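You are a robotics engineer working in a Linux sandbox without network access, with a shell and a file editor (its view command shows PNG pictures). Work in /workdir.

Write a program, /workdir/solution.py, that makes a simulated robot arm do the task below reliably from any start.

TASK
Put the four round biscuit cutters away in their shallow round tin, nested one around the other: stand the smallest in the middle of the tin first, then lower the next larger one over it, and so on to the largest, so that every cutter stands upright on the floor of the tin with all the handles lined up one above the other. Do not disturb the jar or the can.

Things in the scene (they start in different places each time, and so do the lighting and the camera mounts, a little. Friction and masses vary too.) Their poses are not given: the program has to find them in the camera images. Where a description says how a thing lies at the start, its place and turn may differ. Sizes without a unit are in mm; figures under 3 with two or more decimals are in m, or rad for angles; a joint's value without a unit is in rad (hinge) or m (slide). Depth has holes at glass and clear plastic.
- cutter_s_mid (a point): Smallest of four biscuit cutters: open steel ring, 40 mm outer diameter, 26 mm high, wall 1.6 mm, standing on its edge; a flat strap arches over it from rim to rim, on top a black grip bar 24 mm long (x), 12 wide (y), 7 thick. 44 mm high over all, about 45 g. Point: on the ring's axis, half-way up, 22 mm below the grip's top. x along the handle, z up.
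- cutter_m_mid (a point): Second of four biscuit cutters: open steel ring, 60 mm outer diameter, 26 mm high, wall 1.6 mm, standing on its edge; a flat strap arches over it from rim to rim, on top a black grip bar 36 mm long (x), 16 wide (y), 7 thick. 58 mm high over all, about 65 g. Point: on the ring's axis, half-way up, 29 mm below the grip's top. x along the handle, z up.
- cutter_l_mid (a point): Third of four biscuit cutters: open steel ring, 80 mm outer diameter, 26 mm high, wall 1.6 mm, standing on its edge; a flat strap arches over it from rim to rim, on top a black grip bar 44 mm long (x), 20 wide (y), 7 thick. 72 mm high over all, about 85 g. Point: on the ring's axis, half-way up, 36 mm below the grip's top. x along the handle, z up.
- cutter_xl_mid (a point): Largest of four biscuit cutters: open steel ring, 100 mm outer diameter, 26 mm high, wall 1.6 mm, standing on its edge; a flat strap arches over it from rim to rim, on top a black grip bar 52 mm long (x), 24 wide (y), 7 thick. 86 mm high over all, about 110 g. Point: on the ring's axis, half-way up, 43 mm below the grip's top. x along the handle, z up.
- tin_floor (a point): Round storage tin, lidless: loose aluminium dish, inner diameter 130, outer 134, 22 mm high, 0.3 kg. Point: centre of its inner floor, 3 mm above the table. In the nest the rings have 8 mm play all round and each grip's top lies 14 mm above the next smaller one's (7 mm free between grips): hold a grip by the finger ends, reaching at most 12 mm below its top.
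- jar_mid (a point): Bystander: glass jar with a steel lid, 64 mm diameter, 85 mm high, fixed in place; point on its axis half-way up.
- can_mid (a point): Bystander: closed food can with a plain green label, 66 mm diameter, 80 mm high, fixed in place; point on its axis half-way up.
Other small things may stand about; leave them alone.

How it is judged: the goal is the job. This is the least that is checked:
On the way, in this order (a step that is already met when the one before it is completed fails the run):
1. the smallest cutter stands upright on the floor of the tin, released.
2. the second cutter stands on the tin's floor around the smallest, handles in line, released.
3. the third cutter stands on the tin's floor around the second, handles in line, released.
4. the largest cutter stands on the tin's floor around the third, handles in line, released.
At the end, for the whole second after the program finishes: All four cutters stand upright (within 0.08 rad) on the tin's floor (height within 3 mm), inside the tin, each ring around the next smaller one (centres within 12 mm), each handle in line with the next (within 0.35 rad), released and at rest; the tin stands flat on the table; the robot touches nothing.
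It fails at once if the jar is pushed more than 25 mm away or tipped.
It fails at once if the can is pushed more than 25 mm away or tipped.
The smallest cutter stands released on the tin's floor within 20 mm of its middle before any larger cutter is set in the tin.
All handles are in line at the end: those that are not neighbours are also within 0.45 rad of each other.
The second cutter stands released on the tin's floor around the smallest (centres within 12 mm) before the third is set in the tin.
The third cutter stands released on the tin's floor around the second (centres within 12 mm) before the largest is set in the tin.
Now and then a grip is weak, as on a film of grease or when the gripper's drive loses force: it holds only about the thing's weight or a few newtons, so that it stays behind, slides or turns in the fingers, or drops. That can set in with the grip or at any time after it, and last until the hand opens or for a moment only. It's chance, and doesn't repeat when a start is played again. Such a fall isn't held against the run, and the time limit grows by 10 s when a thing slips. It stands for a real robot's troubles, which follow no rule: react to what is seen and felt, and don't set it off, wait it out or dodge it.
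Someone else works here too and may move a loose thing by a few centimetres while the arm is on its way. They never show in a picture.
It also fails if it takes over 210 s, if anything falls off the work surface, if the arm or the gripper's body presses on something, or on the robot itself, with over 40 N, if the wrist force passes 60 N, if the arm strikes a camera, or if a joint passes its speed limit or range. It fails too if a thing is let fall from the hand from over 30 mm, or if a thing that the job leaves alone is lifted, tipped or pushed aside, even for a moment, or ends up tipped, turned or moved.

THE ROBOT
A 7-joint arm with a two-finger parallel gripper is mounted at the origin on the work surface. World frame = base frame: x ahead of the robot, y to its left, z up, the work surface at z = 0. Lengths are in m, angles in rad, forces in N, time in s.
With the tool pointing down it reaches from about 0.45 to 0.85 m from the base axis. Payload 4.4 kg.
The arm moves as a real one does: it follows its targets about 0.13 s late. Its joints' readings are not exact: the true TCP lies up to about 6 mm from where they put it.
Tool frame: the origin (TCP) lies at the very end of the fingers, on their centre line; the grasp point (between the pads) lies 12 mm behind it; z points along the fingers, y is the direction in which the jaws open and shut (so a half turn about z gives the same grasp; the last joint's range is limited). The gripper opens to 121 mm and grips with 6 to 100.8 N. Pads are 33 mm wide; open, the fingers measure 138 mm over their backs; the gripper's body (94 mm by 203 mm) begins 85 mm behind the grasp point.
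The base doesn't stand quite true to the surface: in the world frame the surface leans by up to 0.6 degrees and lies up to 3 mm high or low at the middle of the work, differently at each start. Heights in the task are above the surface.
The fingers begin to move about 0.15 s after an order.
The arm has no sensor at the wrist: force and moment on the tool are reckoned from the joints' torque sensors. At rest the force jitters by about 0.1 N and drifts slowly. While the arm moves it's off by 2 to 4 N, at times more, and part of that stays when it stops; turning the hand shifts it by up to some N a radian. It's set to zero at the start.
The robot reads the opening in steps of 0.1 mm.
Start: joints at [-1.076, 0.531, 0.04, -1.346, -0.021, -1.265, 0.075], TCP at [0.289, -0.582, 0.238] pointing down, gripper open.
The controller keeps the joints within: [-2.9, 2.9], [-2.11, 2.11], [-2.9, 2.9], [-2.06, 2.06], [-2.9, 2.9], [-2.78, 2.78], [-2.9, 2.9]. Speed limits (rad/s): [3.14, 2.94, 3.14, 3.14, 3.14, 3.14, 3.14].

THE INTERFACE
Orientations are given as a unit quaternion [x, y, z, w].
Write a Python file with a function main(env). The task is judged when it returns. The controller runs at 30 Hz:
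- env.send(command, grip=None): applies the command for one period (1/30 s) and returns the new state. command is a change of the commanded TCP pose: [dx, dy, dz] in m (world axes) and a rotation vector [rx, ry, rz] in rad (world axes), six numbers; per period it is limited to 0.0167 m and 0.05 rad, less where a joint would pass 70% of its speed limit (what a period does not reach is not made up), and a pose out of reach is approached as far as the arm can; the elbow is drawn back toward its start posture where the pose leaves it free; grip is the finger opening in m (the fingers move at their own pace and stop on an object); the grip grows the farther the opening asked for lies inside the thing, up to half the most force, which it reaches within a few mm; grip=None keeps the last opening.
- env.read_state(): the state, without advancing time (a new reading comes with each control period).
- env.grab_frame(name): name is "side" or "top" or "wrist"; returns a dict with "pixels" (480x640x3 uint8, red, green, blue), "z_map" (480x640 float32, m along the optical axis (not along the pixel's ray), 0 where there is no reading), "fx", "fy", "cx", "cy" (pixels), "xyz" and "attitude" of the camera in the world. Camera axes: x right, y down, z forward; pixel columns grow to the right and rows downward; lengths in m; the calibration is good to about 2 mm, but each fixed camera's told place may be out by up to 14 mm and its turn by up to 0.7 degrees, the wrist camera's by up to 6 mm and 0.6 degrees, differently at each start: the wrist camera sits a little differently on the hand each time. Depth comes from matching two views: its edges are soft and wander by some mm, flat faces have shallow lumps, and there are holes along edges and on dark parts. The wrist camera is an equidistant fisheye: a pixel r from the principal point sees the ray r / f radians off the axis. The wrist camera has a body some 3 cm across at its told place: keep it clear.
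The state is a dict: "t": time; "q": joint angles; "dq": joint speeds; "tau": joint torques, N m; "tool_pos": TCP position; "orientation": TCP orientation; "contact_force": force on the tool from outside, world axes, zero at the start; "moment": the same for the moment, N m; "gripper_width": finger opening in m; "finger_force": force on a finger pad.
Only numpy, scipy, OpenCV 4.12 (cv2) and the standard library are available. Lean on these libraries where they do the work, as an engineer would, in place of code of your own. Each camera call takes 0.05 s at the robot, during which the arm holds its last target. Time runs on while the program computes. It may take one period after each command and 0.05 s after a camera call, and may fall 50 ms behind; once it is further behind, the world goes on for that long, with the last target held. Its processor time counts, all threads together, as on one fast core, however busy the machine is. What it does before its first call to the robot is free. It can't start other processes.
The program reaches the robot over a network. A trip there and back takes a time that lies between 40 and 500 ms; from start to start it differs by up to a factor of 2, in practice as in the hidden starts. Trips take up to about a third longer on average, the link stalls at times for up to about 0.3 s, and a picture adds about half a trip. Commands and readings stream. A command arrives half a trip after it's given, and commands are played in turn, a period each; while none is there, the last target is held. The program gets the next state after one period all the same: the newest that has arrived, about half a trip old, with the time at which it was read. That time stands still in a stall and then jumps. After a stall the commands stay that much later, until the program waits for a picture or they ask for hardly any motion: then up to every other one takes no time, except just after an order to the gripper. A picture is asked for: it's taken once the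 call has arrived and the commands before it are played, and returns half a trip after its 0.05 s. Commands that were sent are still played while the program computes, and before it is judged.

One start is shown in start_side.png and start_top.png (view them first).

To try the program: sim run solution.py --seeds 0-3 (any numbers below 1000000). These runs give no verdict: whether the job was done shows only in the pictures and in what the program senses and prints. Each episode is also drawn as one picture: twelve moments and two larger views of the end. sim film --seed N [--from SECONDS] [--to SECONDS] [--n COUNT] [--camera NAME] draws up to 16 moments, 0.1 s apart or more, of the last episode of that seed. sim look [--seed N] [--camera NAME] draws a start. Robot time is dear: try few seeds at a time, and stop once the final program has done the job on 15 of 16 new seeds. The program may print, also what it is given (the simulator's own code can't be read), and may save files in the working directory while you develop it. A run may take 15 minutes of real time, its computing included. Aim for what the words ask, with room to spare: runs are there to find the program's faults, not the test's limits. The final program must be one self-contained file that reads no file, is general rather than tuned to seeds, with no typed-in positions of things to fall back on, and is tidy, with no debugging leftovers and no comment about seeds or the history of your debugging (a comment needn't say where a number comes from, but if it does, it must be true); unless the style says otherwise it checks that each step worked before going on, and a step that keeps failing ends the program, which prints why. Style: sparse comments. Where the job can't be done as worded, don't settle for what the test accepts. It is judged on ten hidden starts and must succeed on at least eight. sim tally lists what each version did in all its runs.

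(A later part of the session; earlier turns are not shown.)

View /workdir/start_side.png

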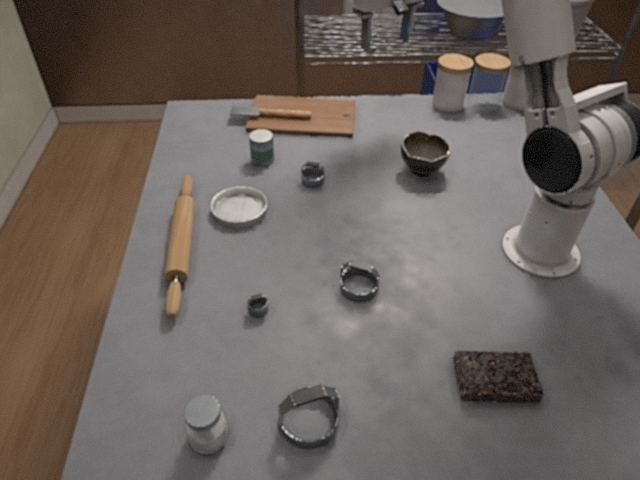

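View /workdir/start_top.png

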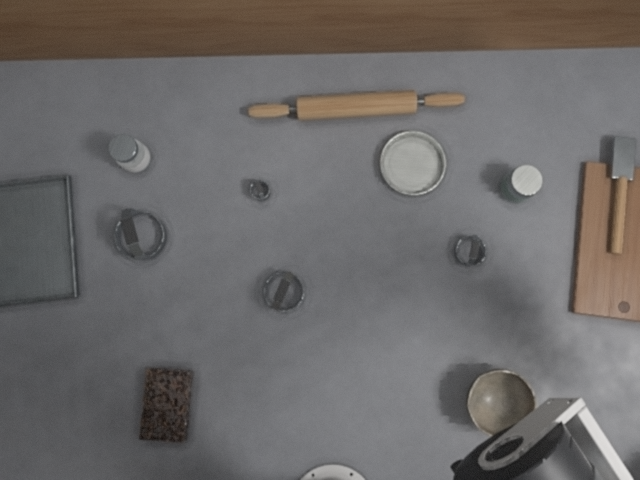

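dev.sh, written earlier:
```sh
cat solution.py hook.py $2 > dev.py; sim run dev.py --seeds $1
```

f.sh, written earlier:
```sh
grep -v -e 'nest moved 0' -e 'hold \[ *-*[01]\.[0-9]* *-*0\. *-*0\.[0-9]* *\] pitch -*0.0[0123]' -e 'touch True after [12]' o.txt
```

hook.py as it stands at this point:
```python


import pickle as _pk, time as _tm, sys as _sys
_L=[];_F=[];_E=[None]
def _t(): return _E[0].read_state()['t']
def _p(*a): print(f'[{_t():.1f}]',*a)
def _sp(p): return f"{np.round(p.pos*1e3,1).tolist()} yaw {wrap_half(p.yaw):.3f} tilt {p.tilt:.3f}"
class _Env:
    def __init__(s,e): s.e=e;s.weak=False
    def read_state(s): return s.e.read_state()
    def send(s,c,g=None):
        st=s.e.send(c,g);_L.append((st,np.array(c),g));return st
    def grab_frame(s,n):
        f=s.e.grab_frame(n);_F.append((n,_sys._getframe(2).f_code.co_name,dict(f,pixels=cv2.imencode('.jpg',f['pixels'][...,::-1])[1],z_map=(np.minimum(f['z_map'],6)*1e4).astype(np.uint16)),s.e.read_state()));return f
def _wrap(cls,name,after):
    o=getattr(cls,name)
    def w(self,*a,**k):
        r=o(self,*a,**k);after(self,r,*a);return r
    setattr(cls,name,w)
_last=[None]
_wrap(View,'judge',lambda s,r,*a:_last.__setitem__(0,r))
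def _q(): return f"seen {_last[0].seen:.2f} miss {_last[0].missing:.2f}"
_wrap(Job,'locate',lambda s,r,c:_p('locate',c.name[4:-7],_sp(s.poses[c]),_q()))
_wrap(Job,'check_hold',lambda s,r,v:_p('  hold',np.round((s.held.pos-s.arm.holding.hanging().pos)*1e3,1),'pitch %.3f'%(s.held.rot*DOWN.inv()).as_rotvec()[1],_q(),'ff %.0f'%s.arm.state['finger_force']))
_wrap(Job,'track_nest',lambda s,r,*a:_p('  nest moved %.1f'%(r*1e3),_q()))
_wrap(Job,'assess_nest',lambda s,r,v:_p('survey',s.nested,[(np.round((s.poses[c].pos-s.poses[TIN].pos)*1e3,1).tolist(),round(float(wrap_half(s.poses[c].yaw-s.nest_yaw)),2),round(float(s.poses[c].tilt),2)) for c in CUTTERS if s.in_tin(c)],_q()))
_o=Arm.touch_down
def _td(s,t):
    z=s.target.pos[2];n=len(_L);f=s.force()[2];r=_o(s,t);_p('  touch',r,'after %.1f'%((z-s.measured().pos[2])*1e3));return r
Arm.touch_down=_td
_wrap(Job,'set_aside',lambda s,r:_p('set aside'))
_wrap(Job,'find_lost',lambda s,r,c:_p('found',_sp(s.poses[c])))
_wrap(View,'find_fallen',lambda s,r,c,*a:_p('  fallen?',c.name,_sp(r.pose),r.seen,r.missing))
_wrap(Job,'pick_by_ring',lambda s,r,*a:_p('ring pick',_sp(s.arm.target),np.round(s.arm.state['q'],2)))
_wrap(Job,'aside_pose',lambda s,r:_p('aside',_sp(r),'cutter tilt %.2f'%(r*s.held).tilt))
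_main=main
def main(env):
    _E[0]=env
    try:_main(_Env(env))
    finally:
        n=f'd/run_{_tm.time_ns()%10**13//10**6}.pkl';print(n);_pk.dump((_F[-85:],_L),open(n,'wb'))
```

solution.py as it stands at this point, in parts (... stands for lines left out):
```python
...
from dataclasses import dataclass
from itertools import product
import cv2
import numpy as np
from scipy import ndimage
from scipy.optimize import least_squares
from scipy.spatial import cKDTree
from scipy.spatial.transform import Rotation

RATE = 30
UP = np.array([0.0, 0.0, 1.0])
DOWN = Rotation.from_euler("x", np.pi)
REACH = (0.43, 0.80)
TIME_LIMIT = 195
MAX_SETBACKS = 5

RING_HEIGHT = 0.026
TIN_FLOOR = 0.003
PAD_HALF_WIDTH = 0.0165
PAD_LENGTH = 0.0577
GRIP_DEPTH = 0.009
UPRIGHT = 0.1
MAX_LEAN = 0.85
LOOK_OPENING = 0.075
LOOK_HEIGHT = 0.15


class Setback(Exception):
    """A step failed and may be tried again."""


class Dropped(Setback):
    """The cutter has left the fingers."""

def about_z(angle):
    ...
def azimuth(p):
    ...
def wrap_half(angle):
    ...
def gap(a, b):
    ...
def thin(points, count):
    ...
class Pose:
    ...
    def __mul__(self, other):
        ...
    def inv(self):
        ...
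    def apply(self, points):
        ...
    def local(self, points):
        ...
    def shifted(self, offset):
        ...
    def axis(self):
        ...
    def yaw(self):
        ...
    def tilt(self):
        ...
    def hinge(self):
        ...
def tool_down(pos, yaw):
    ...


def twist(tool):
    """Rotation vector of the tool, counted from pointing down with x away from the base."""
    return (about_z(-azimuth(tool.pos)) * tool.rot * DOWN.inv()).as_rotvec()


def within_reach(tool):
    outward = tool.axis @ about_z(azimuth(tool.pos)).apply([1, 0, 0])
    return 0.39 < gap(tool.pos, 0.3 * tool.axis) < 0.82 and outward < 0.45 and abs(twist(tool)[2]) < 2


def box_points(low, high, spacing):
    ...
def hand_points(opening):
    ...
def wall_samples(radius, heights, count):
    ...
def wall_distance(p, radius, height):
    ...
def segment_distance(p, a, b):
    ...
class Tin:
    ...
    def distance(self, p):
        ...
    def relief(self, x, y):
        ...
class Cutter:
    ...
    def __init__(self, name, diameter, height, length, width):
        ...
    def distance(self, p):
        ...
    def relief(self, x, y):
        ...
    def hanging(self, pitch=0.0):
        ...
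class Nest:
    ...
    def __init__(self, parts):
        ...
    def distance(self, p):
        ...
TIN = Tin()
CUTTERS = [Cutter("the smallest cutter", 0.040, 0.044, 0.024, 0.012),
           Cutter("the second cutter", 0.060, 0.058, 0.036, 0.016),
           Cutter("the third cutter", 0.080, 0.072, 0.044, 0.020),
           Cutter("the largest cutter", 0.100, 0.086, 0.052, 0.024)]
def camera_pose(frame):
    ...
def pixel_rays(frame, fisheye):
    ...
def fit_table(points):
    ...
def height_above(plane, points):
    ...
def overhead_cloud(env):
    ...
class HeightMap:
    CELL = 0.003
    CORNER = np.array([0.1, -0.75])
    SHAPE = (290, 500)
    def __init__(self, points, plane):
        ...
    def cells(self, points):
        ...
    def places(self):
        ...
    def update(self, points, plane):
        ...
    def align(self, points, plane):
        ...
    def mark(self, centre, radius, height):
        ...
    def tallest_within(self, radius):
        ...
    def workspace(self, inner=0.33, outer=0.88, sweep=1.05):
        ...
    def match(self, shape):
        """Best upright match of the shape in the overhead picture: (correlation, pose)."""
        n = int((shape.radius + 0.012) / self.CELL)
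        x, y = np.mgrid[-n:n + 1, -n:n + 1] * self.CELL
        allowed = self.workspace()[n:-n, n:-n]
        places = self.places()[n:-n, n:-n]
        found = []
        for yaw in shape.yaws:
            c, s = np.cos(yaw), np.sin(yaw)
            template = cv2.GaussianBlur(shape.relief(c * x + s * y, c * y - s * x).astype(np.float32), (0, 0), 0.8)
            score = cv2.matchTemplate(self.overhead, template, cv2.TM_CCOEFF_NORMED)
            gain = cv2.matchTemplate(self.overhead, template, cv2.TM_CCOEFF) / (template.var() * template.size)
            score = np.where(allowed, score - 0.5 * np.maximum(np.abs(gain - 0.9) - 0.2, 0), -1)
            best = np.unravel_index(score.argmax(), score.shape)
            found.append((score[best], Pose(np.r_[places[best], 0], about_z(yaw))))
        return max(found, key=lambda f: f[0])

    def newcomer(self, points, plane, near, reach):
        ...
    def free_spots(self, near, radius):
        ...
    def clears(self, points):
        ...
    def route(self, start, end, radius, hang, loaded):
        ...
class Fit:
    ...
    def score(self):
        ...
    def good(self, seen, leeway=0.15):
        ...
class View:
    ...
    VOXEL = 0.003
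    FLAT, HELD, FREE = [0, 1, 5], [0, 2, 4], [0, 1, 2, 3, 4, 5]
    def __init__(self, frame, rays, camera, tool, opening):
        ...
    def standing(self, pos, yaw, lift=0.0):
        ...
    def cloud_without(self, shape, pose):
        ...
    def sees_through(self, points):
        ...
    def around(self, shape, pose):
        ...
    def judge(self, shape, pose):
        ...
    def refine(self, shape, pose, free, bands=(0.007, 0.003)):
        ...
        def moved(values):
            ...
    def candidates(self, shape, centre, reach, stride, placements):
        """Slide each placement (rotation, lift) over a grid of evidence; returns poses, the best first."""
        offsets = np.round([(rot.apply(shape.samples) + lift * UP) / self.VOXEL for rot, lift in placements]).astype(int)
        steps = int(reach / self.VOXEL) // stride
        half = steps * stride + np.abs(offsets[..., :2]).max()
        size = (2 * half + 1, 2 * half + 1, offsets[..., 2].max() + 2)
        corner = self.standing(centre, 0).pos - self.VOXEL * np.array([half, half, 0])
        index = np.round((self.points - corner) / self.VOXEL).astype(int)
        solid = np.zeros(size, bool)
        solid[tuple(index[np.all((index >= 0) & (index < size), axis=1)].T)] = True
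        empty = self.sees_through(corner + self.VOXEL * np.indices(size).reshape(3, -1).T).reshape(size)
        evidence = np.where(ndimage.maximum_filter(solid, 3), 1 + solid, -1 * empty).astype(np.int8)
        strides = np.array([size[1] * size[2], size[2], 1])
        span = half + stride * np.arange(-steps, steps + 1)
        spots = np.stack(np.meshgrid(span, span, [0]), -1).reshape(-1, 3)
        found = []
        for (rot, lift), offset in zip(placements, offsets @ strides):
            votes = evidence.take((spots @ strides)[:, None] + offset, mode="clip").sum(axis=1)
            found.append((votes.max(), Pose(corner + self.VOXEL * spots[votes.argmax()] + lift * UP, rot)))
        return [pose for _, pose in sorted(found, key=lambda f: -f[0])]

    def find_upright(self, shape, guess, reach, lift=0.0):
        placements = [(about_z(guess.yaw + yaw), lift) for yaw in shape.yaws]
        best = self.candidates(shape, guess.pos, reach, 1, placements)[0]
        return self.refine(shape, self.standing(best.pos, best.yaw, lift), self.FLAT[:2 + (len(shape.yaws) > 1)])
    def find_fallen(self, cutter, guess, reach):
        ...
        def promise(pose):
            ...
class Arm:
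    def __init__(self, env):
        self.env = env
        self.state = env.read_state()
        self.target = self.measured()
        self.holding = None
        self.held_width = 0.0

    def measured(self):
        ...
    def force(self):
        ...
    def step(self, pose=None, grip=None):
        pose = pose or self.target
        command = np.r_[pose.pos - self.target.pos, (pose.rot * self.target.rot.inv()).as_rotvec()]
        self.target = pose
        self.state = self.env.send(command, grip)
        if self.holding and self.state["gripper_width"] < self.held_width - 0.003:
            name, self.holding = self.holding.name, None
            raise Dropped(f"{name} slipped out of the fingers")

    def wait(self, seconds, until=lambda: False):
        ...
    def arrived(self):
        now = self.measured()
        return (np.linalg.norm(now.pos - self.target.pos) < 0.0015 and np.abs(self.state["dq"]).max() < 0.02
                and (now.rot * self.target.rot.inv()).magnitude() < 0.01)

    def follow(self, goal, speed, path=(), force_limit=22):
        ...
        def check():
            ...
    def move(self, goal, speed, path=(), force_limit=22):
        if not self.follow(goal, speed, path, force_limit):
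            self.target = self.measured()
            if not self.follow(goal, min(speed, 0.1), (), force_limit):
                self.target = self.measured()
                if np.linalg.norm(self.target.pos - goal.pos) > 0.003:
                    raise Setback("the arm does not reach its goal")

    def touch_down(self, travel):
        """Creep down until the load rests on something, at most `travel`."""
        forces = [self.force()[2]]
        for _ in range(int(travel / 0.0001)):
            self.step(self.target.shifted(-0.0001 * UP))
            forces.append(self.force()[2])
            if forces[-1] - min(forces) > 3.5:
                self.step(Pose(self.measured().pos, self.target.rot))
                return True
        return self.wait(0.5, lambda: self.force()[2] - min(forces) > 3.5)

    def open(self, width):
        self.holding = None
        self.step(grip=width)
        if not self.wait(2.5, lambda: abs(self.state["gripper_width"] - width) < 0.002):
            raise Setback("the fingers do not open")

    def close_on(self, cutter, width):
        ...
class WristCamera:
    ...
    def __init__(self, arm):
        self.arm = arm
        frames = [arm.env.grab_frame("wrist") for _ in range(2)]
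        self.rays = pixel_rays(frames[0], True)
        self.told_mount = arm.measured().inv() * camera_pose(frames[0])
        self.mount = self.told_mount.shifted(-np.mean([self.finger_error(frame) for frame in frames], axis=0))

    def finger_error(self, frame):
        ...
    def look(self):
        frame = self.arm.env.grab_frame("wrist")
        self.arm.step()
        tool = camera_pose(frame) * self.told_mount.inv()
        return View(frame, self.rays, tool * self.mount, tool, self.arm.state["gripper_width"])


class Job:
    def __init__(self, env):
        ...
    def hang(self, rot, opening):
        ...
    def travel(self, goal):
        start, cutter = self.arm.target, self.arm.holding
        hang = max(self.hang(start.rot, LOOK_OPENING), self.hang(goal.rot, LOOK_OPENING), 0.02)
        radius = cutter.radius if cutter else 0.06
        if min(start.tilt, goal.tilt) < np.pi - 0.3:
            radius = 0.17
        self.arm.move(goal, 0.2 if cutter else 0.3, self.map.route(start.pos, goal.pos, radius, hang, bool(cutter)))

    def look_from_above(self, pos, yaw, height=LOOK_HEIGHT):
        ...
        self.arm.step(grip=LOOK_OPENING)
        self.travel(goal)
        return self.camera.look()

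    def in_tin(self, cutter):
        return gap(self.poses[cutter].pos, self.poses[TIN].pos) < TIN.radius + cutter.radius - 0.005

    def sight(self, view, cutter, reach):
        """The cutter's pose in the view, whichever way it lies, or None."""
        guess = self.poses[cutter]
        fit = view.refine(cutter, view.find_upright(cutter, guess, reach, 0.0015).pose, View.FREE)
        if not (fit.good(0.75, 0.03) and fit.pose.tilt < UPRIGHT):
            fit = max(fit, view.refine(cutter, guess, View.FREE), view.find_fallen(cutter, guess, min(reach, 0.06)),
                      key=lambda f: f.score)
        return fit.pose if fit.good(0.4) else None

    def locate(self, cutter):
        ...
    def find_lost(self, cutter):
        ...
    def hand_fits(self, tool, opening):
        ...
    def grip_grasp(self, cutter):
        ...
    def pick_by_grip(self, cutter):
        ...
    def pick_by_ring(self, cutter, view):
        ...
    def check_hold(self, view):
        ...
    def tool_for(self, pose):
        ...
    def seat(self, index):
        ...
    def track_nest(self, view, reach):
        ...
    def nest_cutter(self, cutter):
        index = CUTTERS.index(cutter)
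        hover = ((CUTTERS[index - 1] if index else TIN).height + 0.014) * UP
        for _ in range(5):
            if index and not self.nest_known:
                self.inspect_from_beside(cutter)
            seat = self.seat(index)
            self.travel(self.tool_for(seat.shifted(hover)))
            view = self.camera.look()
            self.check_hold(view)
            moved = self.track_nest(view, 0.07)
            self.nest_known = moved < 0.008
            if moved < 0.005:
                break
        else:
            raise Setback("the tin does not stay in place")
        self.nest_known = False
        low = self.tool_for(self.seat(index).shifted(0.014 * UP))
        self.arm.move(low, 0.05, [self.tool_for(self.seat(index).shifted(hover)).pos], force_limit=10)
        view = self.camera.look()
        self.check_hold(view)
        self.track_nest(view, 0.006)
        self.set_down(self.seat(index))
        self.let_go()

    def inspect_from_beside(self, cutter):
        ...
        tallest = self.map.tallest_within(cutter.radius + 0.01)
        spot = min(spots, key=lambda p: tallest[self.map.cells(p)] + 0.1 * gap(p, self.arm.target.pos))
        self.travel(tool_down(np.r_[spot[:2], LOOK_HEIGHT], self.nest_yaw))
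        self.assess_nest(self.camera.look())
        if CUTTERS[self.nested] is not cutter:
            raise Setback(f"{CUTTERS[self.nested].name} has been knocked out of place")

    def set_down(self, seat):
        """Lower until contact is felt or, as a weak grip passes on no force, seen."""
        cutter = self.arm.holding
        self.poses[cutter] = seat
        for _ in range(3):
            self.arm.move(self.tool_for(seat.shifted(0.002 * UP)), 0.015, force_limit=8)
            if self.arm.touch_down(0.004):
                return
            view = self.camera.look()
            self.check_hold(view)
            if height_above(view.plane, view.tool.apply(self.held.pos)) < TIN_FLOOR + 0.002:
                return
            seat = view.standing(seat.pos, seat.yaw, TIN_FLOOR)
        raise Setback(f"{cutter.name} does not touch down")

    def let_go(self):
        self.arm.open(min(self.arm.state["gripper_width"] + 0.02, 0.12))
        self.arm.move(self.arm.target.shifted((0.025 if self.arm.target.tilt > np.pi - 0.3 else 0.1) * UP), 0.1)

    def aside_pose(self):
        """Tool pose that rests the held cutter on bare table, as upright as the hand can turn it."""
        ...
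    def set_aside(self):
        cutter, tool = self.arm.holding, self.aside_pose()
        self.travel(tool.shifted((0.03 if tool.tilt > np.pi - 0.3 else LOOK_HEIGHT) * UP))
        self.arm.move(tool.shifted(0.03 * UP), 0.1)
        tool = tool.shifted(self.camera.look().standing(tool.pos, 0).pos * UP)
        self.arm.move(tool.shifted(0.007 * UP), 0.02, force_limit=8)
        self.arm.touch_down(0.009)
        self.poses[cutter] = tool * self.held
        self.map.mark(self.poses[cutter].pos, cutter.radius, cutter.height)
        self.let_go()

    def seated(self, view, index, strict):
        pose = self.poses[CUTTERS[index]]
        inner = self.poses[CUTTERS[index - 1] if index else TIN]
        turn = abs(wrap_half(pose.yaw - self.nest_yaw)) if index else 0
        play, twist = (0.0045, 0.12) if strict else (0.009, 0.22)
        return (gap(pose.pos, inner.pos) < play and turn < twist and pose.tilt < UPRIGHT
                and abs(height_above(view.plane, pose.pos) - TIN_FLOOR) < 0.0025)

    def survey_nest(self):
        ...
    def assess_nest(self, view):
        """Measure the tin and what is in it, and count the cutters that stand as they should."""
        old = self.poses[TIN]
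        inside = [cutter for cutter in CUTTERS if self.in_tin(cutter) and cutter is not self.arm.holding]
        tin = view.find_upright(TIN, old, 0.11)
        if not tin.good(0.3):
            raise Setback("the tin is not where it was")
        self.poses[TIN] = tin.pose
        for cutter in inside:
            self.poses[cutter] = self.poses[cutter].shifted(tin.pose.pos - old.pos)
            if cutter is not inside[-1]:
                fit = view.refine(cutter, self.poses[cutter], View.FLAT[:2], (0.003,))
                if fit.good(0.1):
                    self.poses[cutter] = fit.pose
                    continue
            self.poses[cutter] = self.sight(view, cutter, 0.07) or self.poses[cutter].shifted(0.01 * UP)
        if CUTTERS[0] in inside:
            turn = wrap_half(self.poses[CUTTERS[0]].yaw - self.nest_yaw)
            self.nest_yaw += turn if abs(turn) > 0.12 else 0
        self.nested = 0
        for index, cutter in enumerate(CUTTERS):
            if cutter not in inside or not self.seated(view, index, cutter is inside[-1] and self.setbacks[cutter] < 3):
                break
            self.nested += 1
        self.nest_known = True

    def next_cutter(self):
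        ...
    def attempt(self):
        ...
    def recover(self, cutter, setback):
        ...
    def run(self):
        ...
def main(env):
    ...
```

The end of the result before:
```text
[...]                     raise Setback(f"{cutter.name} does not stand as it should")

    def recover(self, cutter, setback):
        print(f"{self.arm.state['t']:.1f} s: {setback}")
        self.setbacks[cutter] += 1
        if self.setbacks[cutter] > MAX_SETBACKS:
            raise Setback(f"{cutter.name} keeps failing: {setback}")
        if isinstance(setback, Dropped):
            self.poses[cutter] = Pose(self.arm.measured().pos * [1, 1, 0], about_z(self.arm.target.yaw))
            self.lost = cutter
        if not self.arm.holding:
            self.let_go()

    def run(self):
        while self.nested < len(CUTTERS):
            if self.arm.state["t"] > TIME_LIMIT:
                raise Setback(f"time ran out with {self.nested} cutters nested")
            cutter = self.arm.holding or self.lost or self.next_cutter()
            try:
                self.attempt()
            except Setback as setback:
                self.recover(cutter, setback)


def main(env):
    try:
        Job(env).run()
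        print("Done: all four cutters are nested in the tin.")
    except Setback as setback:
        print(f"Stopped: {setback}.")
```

```bash
cd /workdir; python3 - <<'E'
s=open('solution.py').read()
def rep(a,b):
    global s
    assert s.count(a)==1,a
    s=s.replace(a,b)
def between(a,b,new):
    global s
    i=s.index(a);j=s.index(b,i);s=s[:i]+new+s[j:]
rep("REACH = (0.43, 0.80)","REACH = (0.46, 0.80)")
rep("TIME_LIMIT = 195","TIME_LIMIT = 200")
rep("UPRIGHT = 0.1\n","UPRIGHT = 0.14\n")
rep("LOOK_HEIGHT = 0.15\n","LOOK_HEIGHT = 0.15\nCREEP_HEIGHT = 0.011\nCREEP_STEP = 0.00015\n")
rep('''        self.held_width = 0.0
''','''        self.held_width = 0.0
        self.speed = 0.0
''')
rep('''        self.state = self.env.send(command, grip)
''','''        before, self.state = self.state, self.env.send(command, grip)
        if self.state["t"] > before["t"]:
            self.speed = np.linalg.norm(self.measured().pos - before["tool_pos"]) / (self.state["t"] - before["t"])
''')
rep('np.abs(self.state["dq"]).max() < 0.02','self.speed < 0.004')
between("    def touch_down(","    def open(",'''    def touch_down(self, travel):
        """Creep down until the load rests on something, at most `travel`."""
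        lowest = self.force()[2]
        for _ in range(int(travel / CREEP_STEP)):
            self.step(self.target.shifted(-CREEP_STEP * UP))
            lowest = min(lowest, self.force()[2])
            if self.force()[2] > lowest + 3.5:
                self.step(Pose(self.measured().pos, self.target.rot))
                return
        self.wait(0.3)

''')
rep('''        self.rays = pixel_rays(frames[0], True)
        self.told_mount = arm.measured().inv() * camera_pose(frames[0])
''','''        arm.step()
        self.rays = pixel_rays(frames[-1], True)
        self.told_mount = arm.measured().inv() * camera_pose(frames[-1])
''')
rep('''        if min(start.tilt, goal.tilt) < np.pi - 0.3:
            radius = 0.17
        self.arm.move(goal, 0.2 if cutter else 0.3, self.map.route(start.pos, goal.pos, radius, hang, bool(cutter)))
''','''        if leans(start) or leans(goal):
            radius = 0.17
        if cutter:
            self.mark_nest()
        self.arm.move(goal, 0.2 if cutter else 0.3, self.map.route(start.pos, goal.pos, radius, hang, bool(cutter)))

    def mark_nest(self):
        """Put the tin's contents on the map, as the held cutter may have hidden them from the camera."""
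        for shape in [TIN] + self.tin_contents():
            self.map.mark(self.poses[shape].pos, shape.radius, shape.height + TIN_FLOOR)
''')
rep("(0.025 if self.arm.target.tilt > np.pi - 0.3 else 0.1)","(0.1 if leans(self.arm.target) else 0.025)")
rep("(0.03 if tool.tilt > np.pi - 0.3 else LOOK_HEIGHT)","(LOOK_HEIGHT if leans(tool) else 0.03)")
rep('''def within_reach(''','''def leans(tool):
    return tool.tilt < np.pi - 0.3


def within_reach(''')
rep('''    def sight(''','''    def tin_contents(self):
        return [cutter for cutter in CUTTERS if self.in_tin(cutter) and cutter is not self.arm.holding]

    def sight(''')
rep("inside = [cutter for cutter in CUTTERS if self.in_tin(cutter) and cutter is not self.arm.holding]\n        tin","inside = self.tin_contents()\n        tin")
rep("low = self.tool_for(self.seat(index).shifted(0.014 * UP))","low = self.tool_for(self.seat(index).shifted(CREEP_HEIGHT * UP))")
between("    def set_down(","    def let_go",'''    def set_down(self, seat):
        """Lower the cutter and confirm by sight that it stands, since a weak grip passes on no force."""
        cutter = self.arm.holding
        self.poses[cutter] = seat
        self.arm.move(self.tool_for(seat.shifted(CREEP_HEIGHT * UP)), 0.02, force_limit=10)
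        left = CREEP_HEIGHT
        for _ in range(3):
            self.arm.touch_down(left + 0.0015)
            view = self.camera.look()
            self.check_hold(view)
            left = height_above(view.plane, view.tool.apply(self.held.pos)) - TIN_FLOOR
            if left < 0.0015:
                return
        raise Setback(f"{cutter.name} does not touch down")

''')
rep('''        self.arm.move(tool.shifted(0.007 * UP), 0.02, force_limit=8)
        self.arm.touch_down(0.009)
''','''        self.arm.move(tool.shifted(CREEP_HEIGHT * UP), 0.03, force_limit=10)
        self.arm.touch_down(CREEP_HEIGHT + 0.0015)
''')
between("        for cutter in inside:\n            self.poses[cutter] = self.poses","        if CUTTERS[0] in inside",'''        found = []
        for cutter in inside:
            pose = self.poses[cutter] = self.poses[cutter].shifted(tin.pose.pos - old.pos)
            # Of a nested cutter under another only the ring shows.
            covered = cutter in CUTTERS[:self.nested] and cutter is not inside[-1]
            ring = view.refine(cutter, view.standing(pose.pos, pose.yaw, TIN_FLOOR), View.FLAT[:2], (0.003,))
            pose = ring.pose if covered and ring.good(0.1) else self.sight(view, cutter, 0.07)
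            if pose:
                self.poses[cutter] = pose
                found.append(cutter)
''')
rep('''        if CUTTERS[0] in inside:''','''        if CUTTERS[0] in found:''')
rep('''            if cutter not in inside or not self.seated(view, index, cutter is inside[-1] and self.setbacks[cutter] < 3):''',
'''            if cutter not in found or not self.seated(view, index, cutter is inside[-1] and self.setbacks[cutter] < 3):''')
rep("play, twist = (0.0045, 0.12) if strict else (0.009, 0.22)","max_gap, max_turn = (0.0045, 0.12) if strict else (0.009, 0.2)")
rep("< play and turn < twist and","< max_gap and turn < max_turn and")
open('solution.py','w').write(s)
h=open('hook.py').read()
h=h.replace("_p('  touch',r,'after %.1f'%((z-s.measured().pos[2])*1e3))","_p('  touch after %.1f'%((z-s.measured().pos[2])*1e3))")
h=h.replace("_main=main","_wrap(Arm,'follow',lambda s,r,*a:r or _p('  NOT ARRIVED',np.round((s.measured().pos-s.target.pos)*1e3,1),np.round(s.state['q'],2)))\n_main=main")
open('hook.py','w').write(h)
E
sed -i "s/touch True after \[12\]/touch after 1[01]/" f.sh; awk 'length>120{print FILENAME": "FNR}' solution.py; rm d/run_*
(echo "DROP_RANGE=(.0,.04)"; cat drop.py; echo "_done.update([CUTTERS[0],CUTTERS[1]])") > drop1.py
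sh dev.sh 14-16 drop1.py > o.txt; sh f.sh
```

```text
solution.py: 414
solution.py: 440
solution.py: 473
solution.py: 728
solution.py: 885
seed 14: ran (210.17 s, 7.46 s of it while the program computed)
  peaks (forces smoothed over 0.04 s; joint_speed as a share of its limit): {'wrist_N': 19.56, 'joint_speed': 0.28}
  printed:
    [6.4] locate smallest [442.9, 198.0, -2.2] yaw 0.556 tilt 0.029 seen 0.95 miss 0.00
    [14.6]   nest moved 5.7 seen 0.67 miss 0.00
    [24.9] survey 1 [([-0.8, -0.1, 2.9], -0.01, 0.04)] seen 0.94 miss 0.00
    [27.9] locate second [653.1, 187.3, -1.8] yaw 0.656 tilt 0.010 seen 0.96 miss 0.00
    [45.6] survey 2 [([-1.0, -0.3, 3.0], -0.01, 0.0), ([0.1, -0.5, 2.6], 0.0, 0.02)] seen 0.97 miss 0.00
    [47.5] locate third [384.5, -220.0, -0.4] yaw -0.797 tilt 0.020 seen 0.93 miss 0.01
    [53.7] DROP the third cutter 0.02
    54.3 s: the third cutter slipped out of the fingers
    [59.5] locate third [427.1, -53.6, 1.8] yaw -1.036 tilt 0.016 seen 0.83 miss 0.00
    [59.5] found [427.1, -53.6, 1.8] yaw -1.036 tilt 0.016
    [61.6]   fallen? the second cutter [427.1, -62.2, 2.0] yaw 0.232 tilt 0.057 0.625 0.0
    [61.6] survey 1 [([-0.3, -0.5, 3.0], -0.01, 0.0), ([-0.6, 10.2, 2.7], 0.37, 0.05), ([-0.8, 18.2, 2.7], -0.92, 0.02)] seen 0.86 miss 0.00
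    [63.9] locate third [427.0, -55.4, 2.2] yaw -1.021 tilt 0.031 seen 0.92 miss 0.00
    [69.8] aside [521.5, 46.5, 63.2] yaw 0.089 tilt 3.122 cutter tilt 0.00
    [78.6] set aside
    [80.8] survey 1 [([-0.7, 0.9, 3.0], -0.01, 0.0), ([-0.7, 11.0, 2.6], 0.38, 0.03)] seen 0.89 miss 0.00
    [82.5] locate second [426.9, -60.5, 1.7] yaw 0.232 tilt 0.026 seen 0.90 miss 0.00
    [90.5] survey 0 [([-1.1, 5.3, 1.5], 0.1, 0.02), ([0.1, 12.5, 1.3], 0.37, 0.02)] seen 0.89 miss 0.00
    90.4 s: the smallest cutter has been knocked out of place
    [90.5] aside [461.5, -223.5, 49.3] yaw -0.451 tilt 3.126 cutter tilt 0.00
    [98.8] set aside
    [101.1] locate smallest [426.7, -67.4, 1.9] yaw -0.057 tilt 0.042 seen 0.96 miss 0.00
    [106.9]   hold [0.5 0.  4.4] pitch 0.012 seen 0.68 miss 0.00 ff 50
    [108.2]   hold [ 0.7 -0.   4.5] pitch 0.026 seen 0.66 miss 0.00 ff 50
    [108.2]   nest moved 1.0 seen 0.71 miss 0.00
    [109.8]   hold [ 0.7 -0.   4.4] pitch 0.019 seen 0.70 miss 0.00 ff 50
    [109.8]   nest moved 1.2 seen 0.65 miss 0.00
    [113.7]   hold [ 0.6 -0.   4.3] pitch 0.022 seen 0.69 miss 0.00 ff 50
    [117.0] survey 1 [([-1.0, 0.0, 2.8], -0.02, 0.03)] seen 0.95 miss 0.00
    [119.0] locate second [462.3, -224.2, -0.2] yaw -0.432 tilt 0.017 seen 0.96 miss 0.00
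    [135.7] survey 2 [([-1.0, -0.0, 3.0], -0.02, 0.0), ([-0.2, -0.2, 2.7], -0.0, 0.02)] seen 0.95 miss 0.00
    [137.9] locate third [522.4, 46.4, -1.3] yaw 0.094 tilt 0.010 seen 0.94 miss 0.00
    [155.0] survey 3 [([-0.4, -0.1, 3.0], -0.02, 0.0), ([0.0, -0.2, 3.0], -0.0, 0.0), ([0.4, -0.6, 2.6], 0.0, 0.02)] seen 0.94 miss 0.00
    [157.3] locate largest [619.0, -78.7, -0.7] yaw -0.089 tilt 0.013 seen 0.96 miss 0.00
    [163.7] DROP the largest cutter 0.023
    164.4 s: the largest cutter slipped out of the fingers
    [169.5] locate largest [421.7, -73.3, 1.7] yaw -0.128 tilt 0.007 seen 0.85 miss 0.00
    [169.5] found [421.7, -73.3, 1.7] yaw -0.128 tilt 0.007
    [171.9]   fallen? the second cutter [417.4, -76.7, 34.8] yaw -0.113 tilt 0.729 0.4583333333333333 0.3125
    [172.7]   fallen? the third cutter [415.6, -71.3, 15.8] yaw -0.130 tilt 0.024 0.625 0.1875
    [172.7] survey 1 [([-0.6, 0.4, 3.0], -0.02, 0.0), ([0.0, -0.2, 3.0], -0.0, 0.0), ([0.4, -0.6, 2.6], 0.0, 0.02), ([-6.0, -1.3, 2.6], 0.01, 0.0)] seen 0.89 miss 0.00
    [174.0] locate largest [421.6, -73.3, 1.8] yaw -0.114 tilt 0.007 seen 0.86 miss 0.00
    [180.0] aside [506.5, -208.5, 77.2] yaw -0.391 tilt 3.130 cutter tilt 0.00
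    [189.1] set aside
    [192.4]   fallen? the second cutter [417.8, -72.4, 15.9] yaw -0.123 tilt 0.016 0.625 0.17708333333333334
    [192.5] survey 1 [([-1.1, 0.1, 3.0], -0.02, 0.0), ([0.0, -0.2, 3.0], -0.0, 0.0), ([-12.7, 1.1, 2.7], 0.03, 0.01)] seen 0.92 miss 0.00
    [193.8] locate third [415.0, -71.1, 1.7] yaw -0.124 tilt 0.008 seen 0.96 miss 0.00
    [199.9] aside [521.5, 46.5, 63.2] yaw 0.089 tilt 3.130 cutter tilt 0.00
    [208.7] set aside
    Stopped: time ran out with 1 cutters nested.
    d/run_1153639.pkl
seed 15: ran (198.1 s, 5.5 s of it while the program computed)
  peaks (forces smoothed over 0.04 s; joint_speed as a share of its limit): {'wrist_N': 19.83, 'joint_speed': 0.23}
  printed:
    [4.7] locate smallest [408.3, -208.2, -5.3] yaw -0.593 tilt 0.042 seen 0.95 miss 0.00
    [21.9] survey 1 [([-0.6, -0.0, 3.2], 0.0, 0.04)] seen 0.96 miss 0.00
    [24.8] locate second [663.1, 195.1, -2.3] yaw -0.023 tilt 0.004 seen 0.96 miss 0.00
    [42.3] survey 2 [([-1.3, 0.0, 3.0], 0.0, 0.01), ([-1.3, 0.1, 2.9], 0.01, 0.01)] seen 0.95 miss 0.00
    [44.8] locate third [489.0, 255.7, -2.1] yaw 0.344 tilt 0.002 seen 0.97 miss 0.00
    [51.5] DROP the third cutter 0.009
    52.2 s: the third cutter slipped out of the fingers
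    [57.5] locate third [470.1, 15.4, -0.6] yaw 0.079 tilt 0.016 seen 0.89 miss 0.00
    [57.5] found [470.1, 15.4, -0.6] yaw 0.079 tilt 0.016
    [59.7]   fallen? the second cutter [470.9, 21.2, 14.0] yaw 0.095 tilt 0.117 0.6458333333333334 0.16666666666666666
    [59.8] survey 1 [([0.0, 0.1, 3.0], 0.0, 0.01), ([-1.3, 0.1, 2.9], 0.01, 0.01), ([9.0, -9.8, 2.7], 0.01, 0.01)] seen 0.94 miss 0.00
    [61.3] locate third [470.4, 15.4, -0.7] yaw 0.076 tilt 0.012 seen 0.90 miss 0.00
    [67.4] aside [596.5, -43.5, 63.1] yaw -0.073 tilt 3.137 cutter tilt 0.00
    [76.1] set aside
    [78.3] survey 1 [([0.8, -0.8, 3.0], 0.0, 0.01), ([8.1, -4.6, 2.8], 0.13, 0.01)] seen 0.92 miss 0.00
    [79.7] locate second [469.6, 20.3, -0.7] yaw 0.235 tilt 0.016 seen 0.92 miss 0.00
    [87.8] survey 1 [([1.9, -0.8, 1.7], 0.04, 0.02), ([10.4, -4.1, 1.5], 0.14, 0.01)] seen 0.88 miss 0.00
    [89.8]   nest moved 1.6 seen 0.47 miss 0.00
    [99.2] survey 2 [([1.0, -1.4, 3.0], 0.04, 0.01), ([0.1, -0.7, 2.9], 0.02, 0.02)] seen 0.95 miss 0.00
    [101.4] locate third [596.1, -43.3, -4.1] yaw -0.079 tilt 0.012 seen 0.94 miss 0.00
    [118.5] survey 3 [([1.2, -1.1, 3.0], 0.04, 0.01), ([-0.2, -0.5, 3.0], 0.02, 0.01), ([0.3, 0.2, 2.8], -0.01, 0.01)] seen 0.96 miss 0.00
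    [121.3] locate largest [571.1, -204.0, -5.5] yaw 0.529 tilt 0.012 seen 0.94 miss 0.00
    [128.1] DROP the largest cutter 0.016
    128.8 s: the largest cutter slipped out of the fingers
    [134.1] locate largest [451.2, 27.1, -0.7] yaw 0.327 tilt 0.008 seen 0.92 miss 0.00
    [134.1] found [451.2, 27.1, -0.7] yaw 0.327 tilt 0.008
    [136.3]   fallen? the third cutter [455.6, 28.9, 13.6] yaw 0.332 tilt 0.023 0.6041666666666666 0.17708333333333334
    [136.4] survey 2 [([1.0, -1.2, 3.0], 0.04, 0.01), ([0.2, -0.8, 3.0], 0.02, 0.01), ([0.3, 0.2, 2.8], -0.01, 0.01), ([-9.8, 1.4, 2.9], 0.24, 0.01)] seen 0.94 miss 0.00
    [137.9] locate largest [451.2, 26.9, -0.8] yaw 0.312 tilt 0.007 seen 0.92 miss 0.00
    [144.1] aside [536.5, 166.5, 77.2] yaw 0.301 tilt 3.141 cutter tilt 0.00
    [153.1] set aside
    [155.3] survey 2 [([0.8, -1.0, 3.0], 0.04, 0.01), ([0.2, -0.7, 3.0], 0.02, 0.01), ([-4.9, 3.2, 3.0], 0.05, 0.0)] seen 0.94 miss 0.00
    [156.7] locate third [456.6, 28.5, -0.6] yaw 0.123 tilt 0.008 seen 0.92 miss 0.00
    [165.1] survey 2 [([1.5, -0.7, 3.0], 0.04, 0.02), ([0.4, 0.4, 1.9], 0.01, 0.02), ([-2.7, 4.1, 1.9], 0.05, 0.01)] seen 0.85 miss 0.00
    [176.7] survey 3 [([1.3, -1.0, 3.0], 0.04, 0.01), ([0.1, -0.4, 3.0], 0.01, 0.01), ([0.1, 0.6, 2.9], -0.01, 0.01)] seen 0.93 miss 0.00
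    [178.8] locate largest [536.5, 166.6, -2.6] yaw 0.297 tilt 0.010 seen 0.92 miss 0.00
    [196.5] survey 4 [([1.3, -1.2, 3.0], 0.04, 0.01), ([0.2, -0.5, 3.0], 0.01, 0.01), ([0.5, 0.6, 3.0], -0.01, 0.01), ([1.0, 0.6, 2.9], 0.01, 0.01)] seen 0.93 miss 0.00
    Done: all four cutters are nested in the tin.
    d/run_1139006.pkl
seed 16: ran (207.67 s, 10.78 s of it while the program computed)
  peaks (forces smoothed over 0.04 s; joint_speed as a share of its limit): {'wrist_N': 15.77, 'joint_speed': 0.53}; upsets: ['cutter_s was moved 20 mm at 1.9 s']
  printed:
    [3.5] locate smallest [417.3, -389.4, 2.9] yaw -0.610 tilt 0.038 seen 0.94 miss 0.00
    [12.1]   nest moved 2.9 seen 0.68 miss 0.00
    [20.6] survey 1 [([0.2, -1.1, 3.1], 0.03, 0.03)] seen 0.96 miss 0.00
    [22.5] locate second [619.0, 121.4, 0.2] yaw 0.836 tilt 0.014 seen 0.96 miss 0.00
    [38.2] survey 2 [([-0.5, -1.4, 3.0], 0.03, 0.01), ([0.7, -2.3, 3.0], -0.01, 0.02)] seen 0.96 miss 0.00
    [40.4] locate third [680.1, -74.4, 0.8] yaw 0.587 tilt 0.011 seen 0.94 miss 0.00
    [46.3] DROP the third cutter 0.011
    46.9 s: the third cutter slipped out of the fingers
    [51.7] locate third [505.5, 8.6, 4.3] yaw 0.322 tilt 0.011 seen 0.94 miss 0.00
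    [51.7] found [505.5, 8.6, 4.3] yaw 0.322 tilt 0.011
    [53.7]   fallen? the second cutter [511.1, 11.1, 18.4] yaw 0.312 tilt 0.031 0.625 0.16666666666666666
    [53.8] survey 1 [([0.6, -1.4, 3.0], 0.03, 0.01), ([-3.5, 1.1, 9.9], 0.34, 0.03), ([-14.6, -1.2, 3.1], 0.31, 0.02)] seen 0.93 miss 0.00
    [55.2] locate third [505.6, 9.2, 4.2] yaw 0.327 tilt 0.010 seen 0.94 miss 0.00
    [60.7] aside [506.5, 166.5, 63.0] yaw 0.318 tilt 3.134 cutter tilt 0.00
    [68.8] set aside
    [70.8] survey 1 [([0.2, -1.1, 3.0], 0.03, 0.01), ([-7.9, 1.5, 3.0], 0.05, 0.02)] seen 0.92 miss 0.00
    [72.0] locate second [512.5, 10.8, 4.4] yaw 0.047 tilt 0.029 seen 0.94 miss 0.00
    [77.5]   hold [0.9 0.  2.7] pitch 0.006 seen 0.68 miss 0.00 ff 50
    [79.4] survey 1 [([-1.2, -0.3, 1.9], 0.01, 0.01), ([-7.1, 2.1, 3.0], 0.06, 0.02)] seen 0.89 miss 0.00
    [81.1]   hold [0.6 0.  2.7] pitch -0.001 seen 0.68 miss 0.00 ff 50
    [83.1]   hold [0.8 0.  2.8] pitch 0.007 seen 0.71 miss 0.00 ff 50
    [86.9]   hold [ 1.  -0.   2.7] pitch 0.010 seen 0.72 miss 0.00 ff 50
    [89.9] survey 2 [([-0.6, -0.8, 3.0], 0.01, 0.01), ([0.2, -1.6, 3.0], -0.01, 0.02)] seen 0.96 miss 0.00
    [91.8] locate third [507.4, 165.0, 0.6] yaw 0.309 tilt 0.013 seen 0.93 miss 0.00
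    [108.0] survey 3 [([-0.8, -1.1, 3.0], 0.01, 0.01), ([-0.0, -1.7, 3.0], -0.01, 0.01), ([1.1, -2.4, 3.0], -0.01, 0.01)] seen 0.92 miss 0.00
    [111.0] locate largest [330.9, 396.1, -0.1] yaw 1.099 tilt 0.009 seen 0.92 miss 0.00
    [117.9] DROP the largest cutter 0.037
    118.5 s: the largest cutter slipped out of the fingers
    [124.2]   fallen? the largest cutter [509.0, 50.0, 62.6] yaw 0.294 tilt 2.183 0.84375 0.0
    [124.2] locate largest [509.0, 50.0, 62.6] yaw 0.294 tilt 2.183 seen 0.84 miss 0.00
    [124.2] found [509.0, 50.0, 62.6] yaw 0.294 tilt 2.183
    [126.3]   fallen? the smallest cutter [518.9, -10.5, 33.0] yaw 0.005 tilt 0.033 0.53125 0.13541666666666666
    [127.2]   fallen? the second cutter [525.8, -3.9, 4.8] yaw 0.033 tilt 0.023 0.5 0.0
    [128.2]   fallen? the largest cutter [508.2, 51.9, 61.0] yaw 0.362 tilt 2.178 0.5416666666666666 0.03125
    [128.2] survey 0 [([-1.5, 5.9, 4.2], 0.04, 0.33), ([5.7, -13.6, 3.3], 0.02, 0.02), ([8.6, -21.4, 3.1], -0.05, 0.01), ([-11.8, 42.0, 59.6], 0.35, 2.18)] seen 0.54 miss 0.03
    [130.8]   fallen? the largest cutter [508.8, 50.0, 62.6] yaw 0.292 tilt 2.187 0.8333333333333334 0.0
    [130.8] locate largest [508.7, 50.3, 62.3] yaw 0.291 tilt 2.184 seen 0.83 miss 0.00
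    [139.2] ring pick [506.9, 56.2, 170.0] yaw -1.268 tilt 2.292 [ 1.17  0.83 -0.72 -1.84 -0.39 -0.91  2.12]
    [139.2] aside [506.5, 196.5, 30.8] yaw -1.130 tilt 2.292 cutter tilt 0.48
    [148.7]   touch after 12.1
    [150.9] set aside
    [155.0]   fallen? the smallest cutter [519.1, -9.9, 33.0] yaw -0.084 tilt 0.062 0.5625 0.10416666666666667
    [155.9]   fallen? the second cutter [526.0, -4.1, 4.5] yaw 0.028 tilt 0.014 0.4895833333333333 0.0
    [155.9] survey 0 [([-1.5, 5.9, 4.2], 0.04, 0.33), ([5.9, -13.8, 3.2], 0.02, 0.01), ([8.2, -21.7, 3.1], -0.03, 0.01)] seen 0.86 miss 0.00
    [157.2] locate third [528.4, -12.5, 4.3] yaw -0.016 tilt 0.003 seen 0.89 miss 0.00
    [162.8] aside [566.5, -118.5, 62.9] yaw -0.206 tilt 3.138 cutter tilt 0.00
    [170.6] set aside
    [173.3]   fallen? the smallest cutter [522.4, 3.9, 20.0] yaw 0.093 tilt 0.215 0.65625 0.125
    [173.4] survey 0 [([4.2, -8.3, 3.9], 0.01, 0.06), ([5.9, -15.5, 3.1], 0.03, 0.01)] seen 0.91 miss 0.00
    [174.6] locate second [526.1, -6.8, 4.3] yaw 0.046 tilt 0.014 seen 0.91 miss 0.00
    [180.1] aside [656.5, -13.5, 49.1] yaw -0.021 tilt 3.138 cutter tilt 0.00
    [187.9] set aside
    [189.9] survey 0 [([4.1, -10.3, 3.2], 0.06, 0.03)] seen 0.94 miss 0.00
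    [191.1] locate smallest [524.1, -1.0, 4.3] yaw 0.069 tilt 0.030 seen 0.97 miss 0.00
    [206.1] survey 1 [([-0.6, -1.4, 3.1], 0.0, 0.02)] seen 0.96 miss 0.00
    Stopped: time ran out with 1 cutters nested.
    d/run_1201755.pkl
seed 14 drawn, picture: /workdir/pics/film_28_14.png
seed 15 drawn, picture: /workdir/pics/film_28_15.png
seed 16 drawn, picture: /workdir/pics/film_28_16.png
3 run
```

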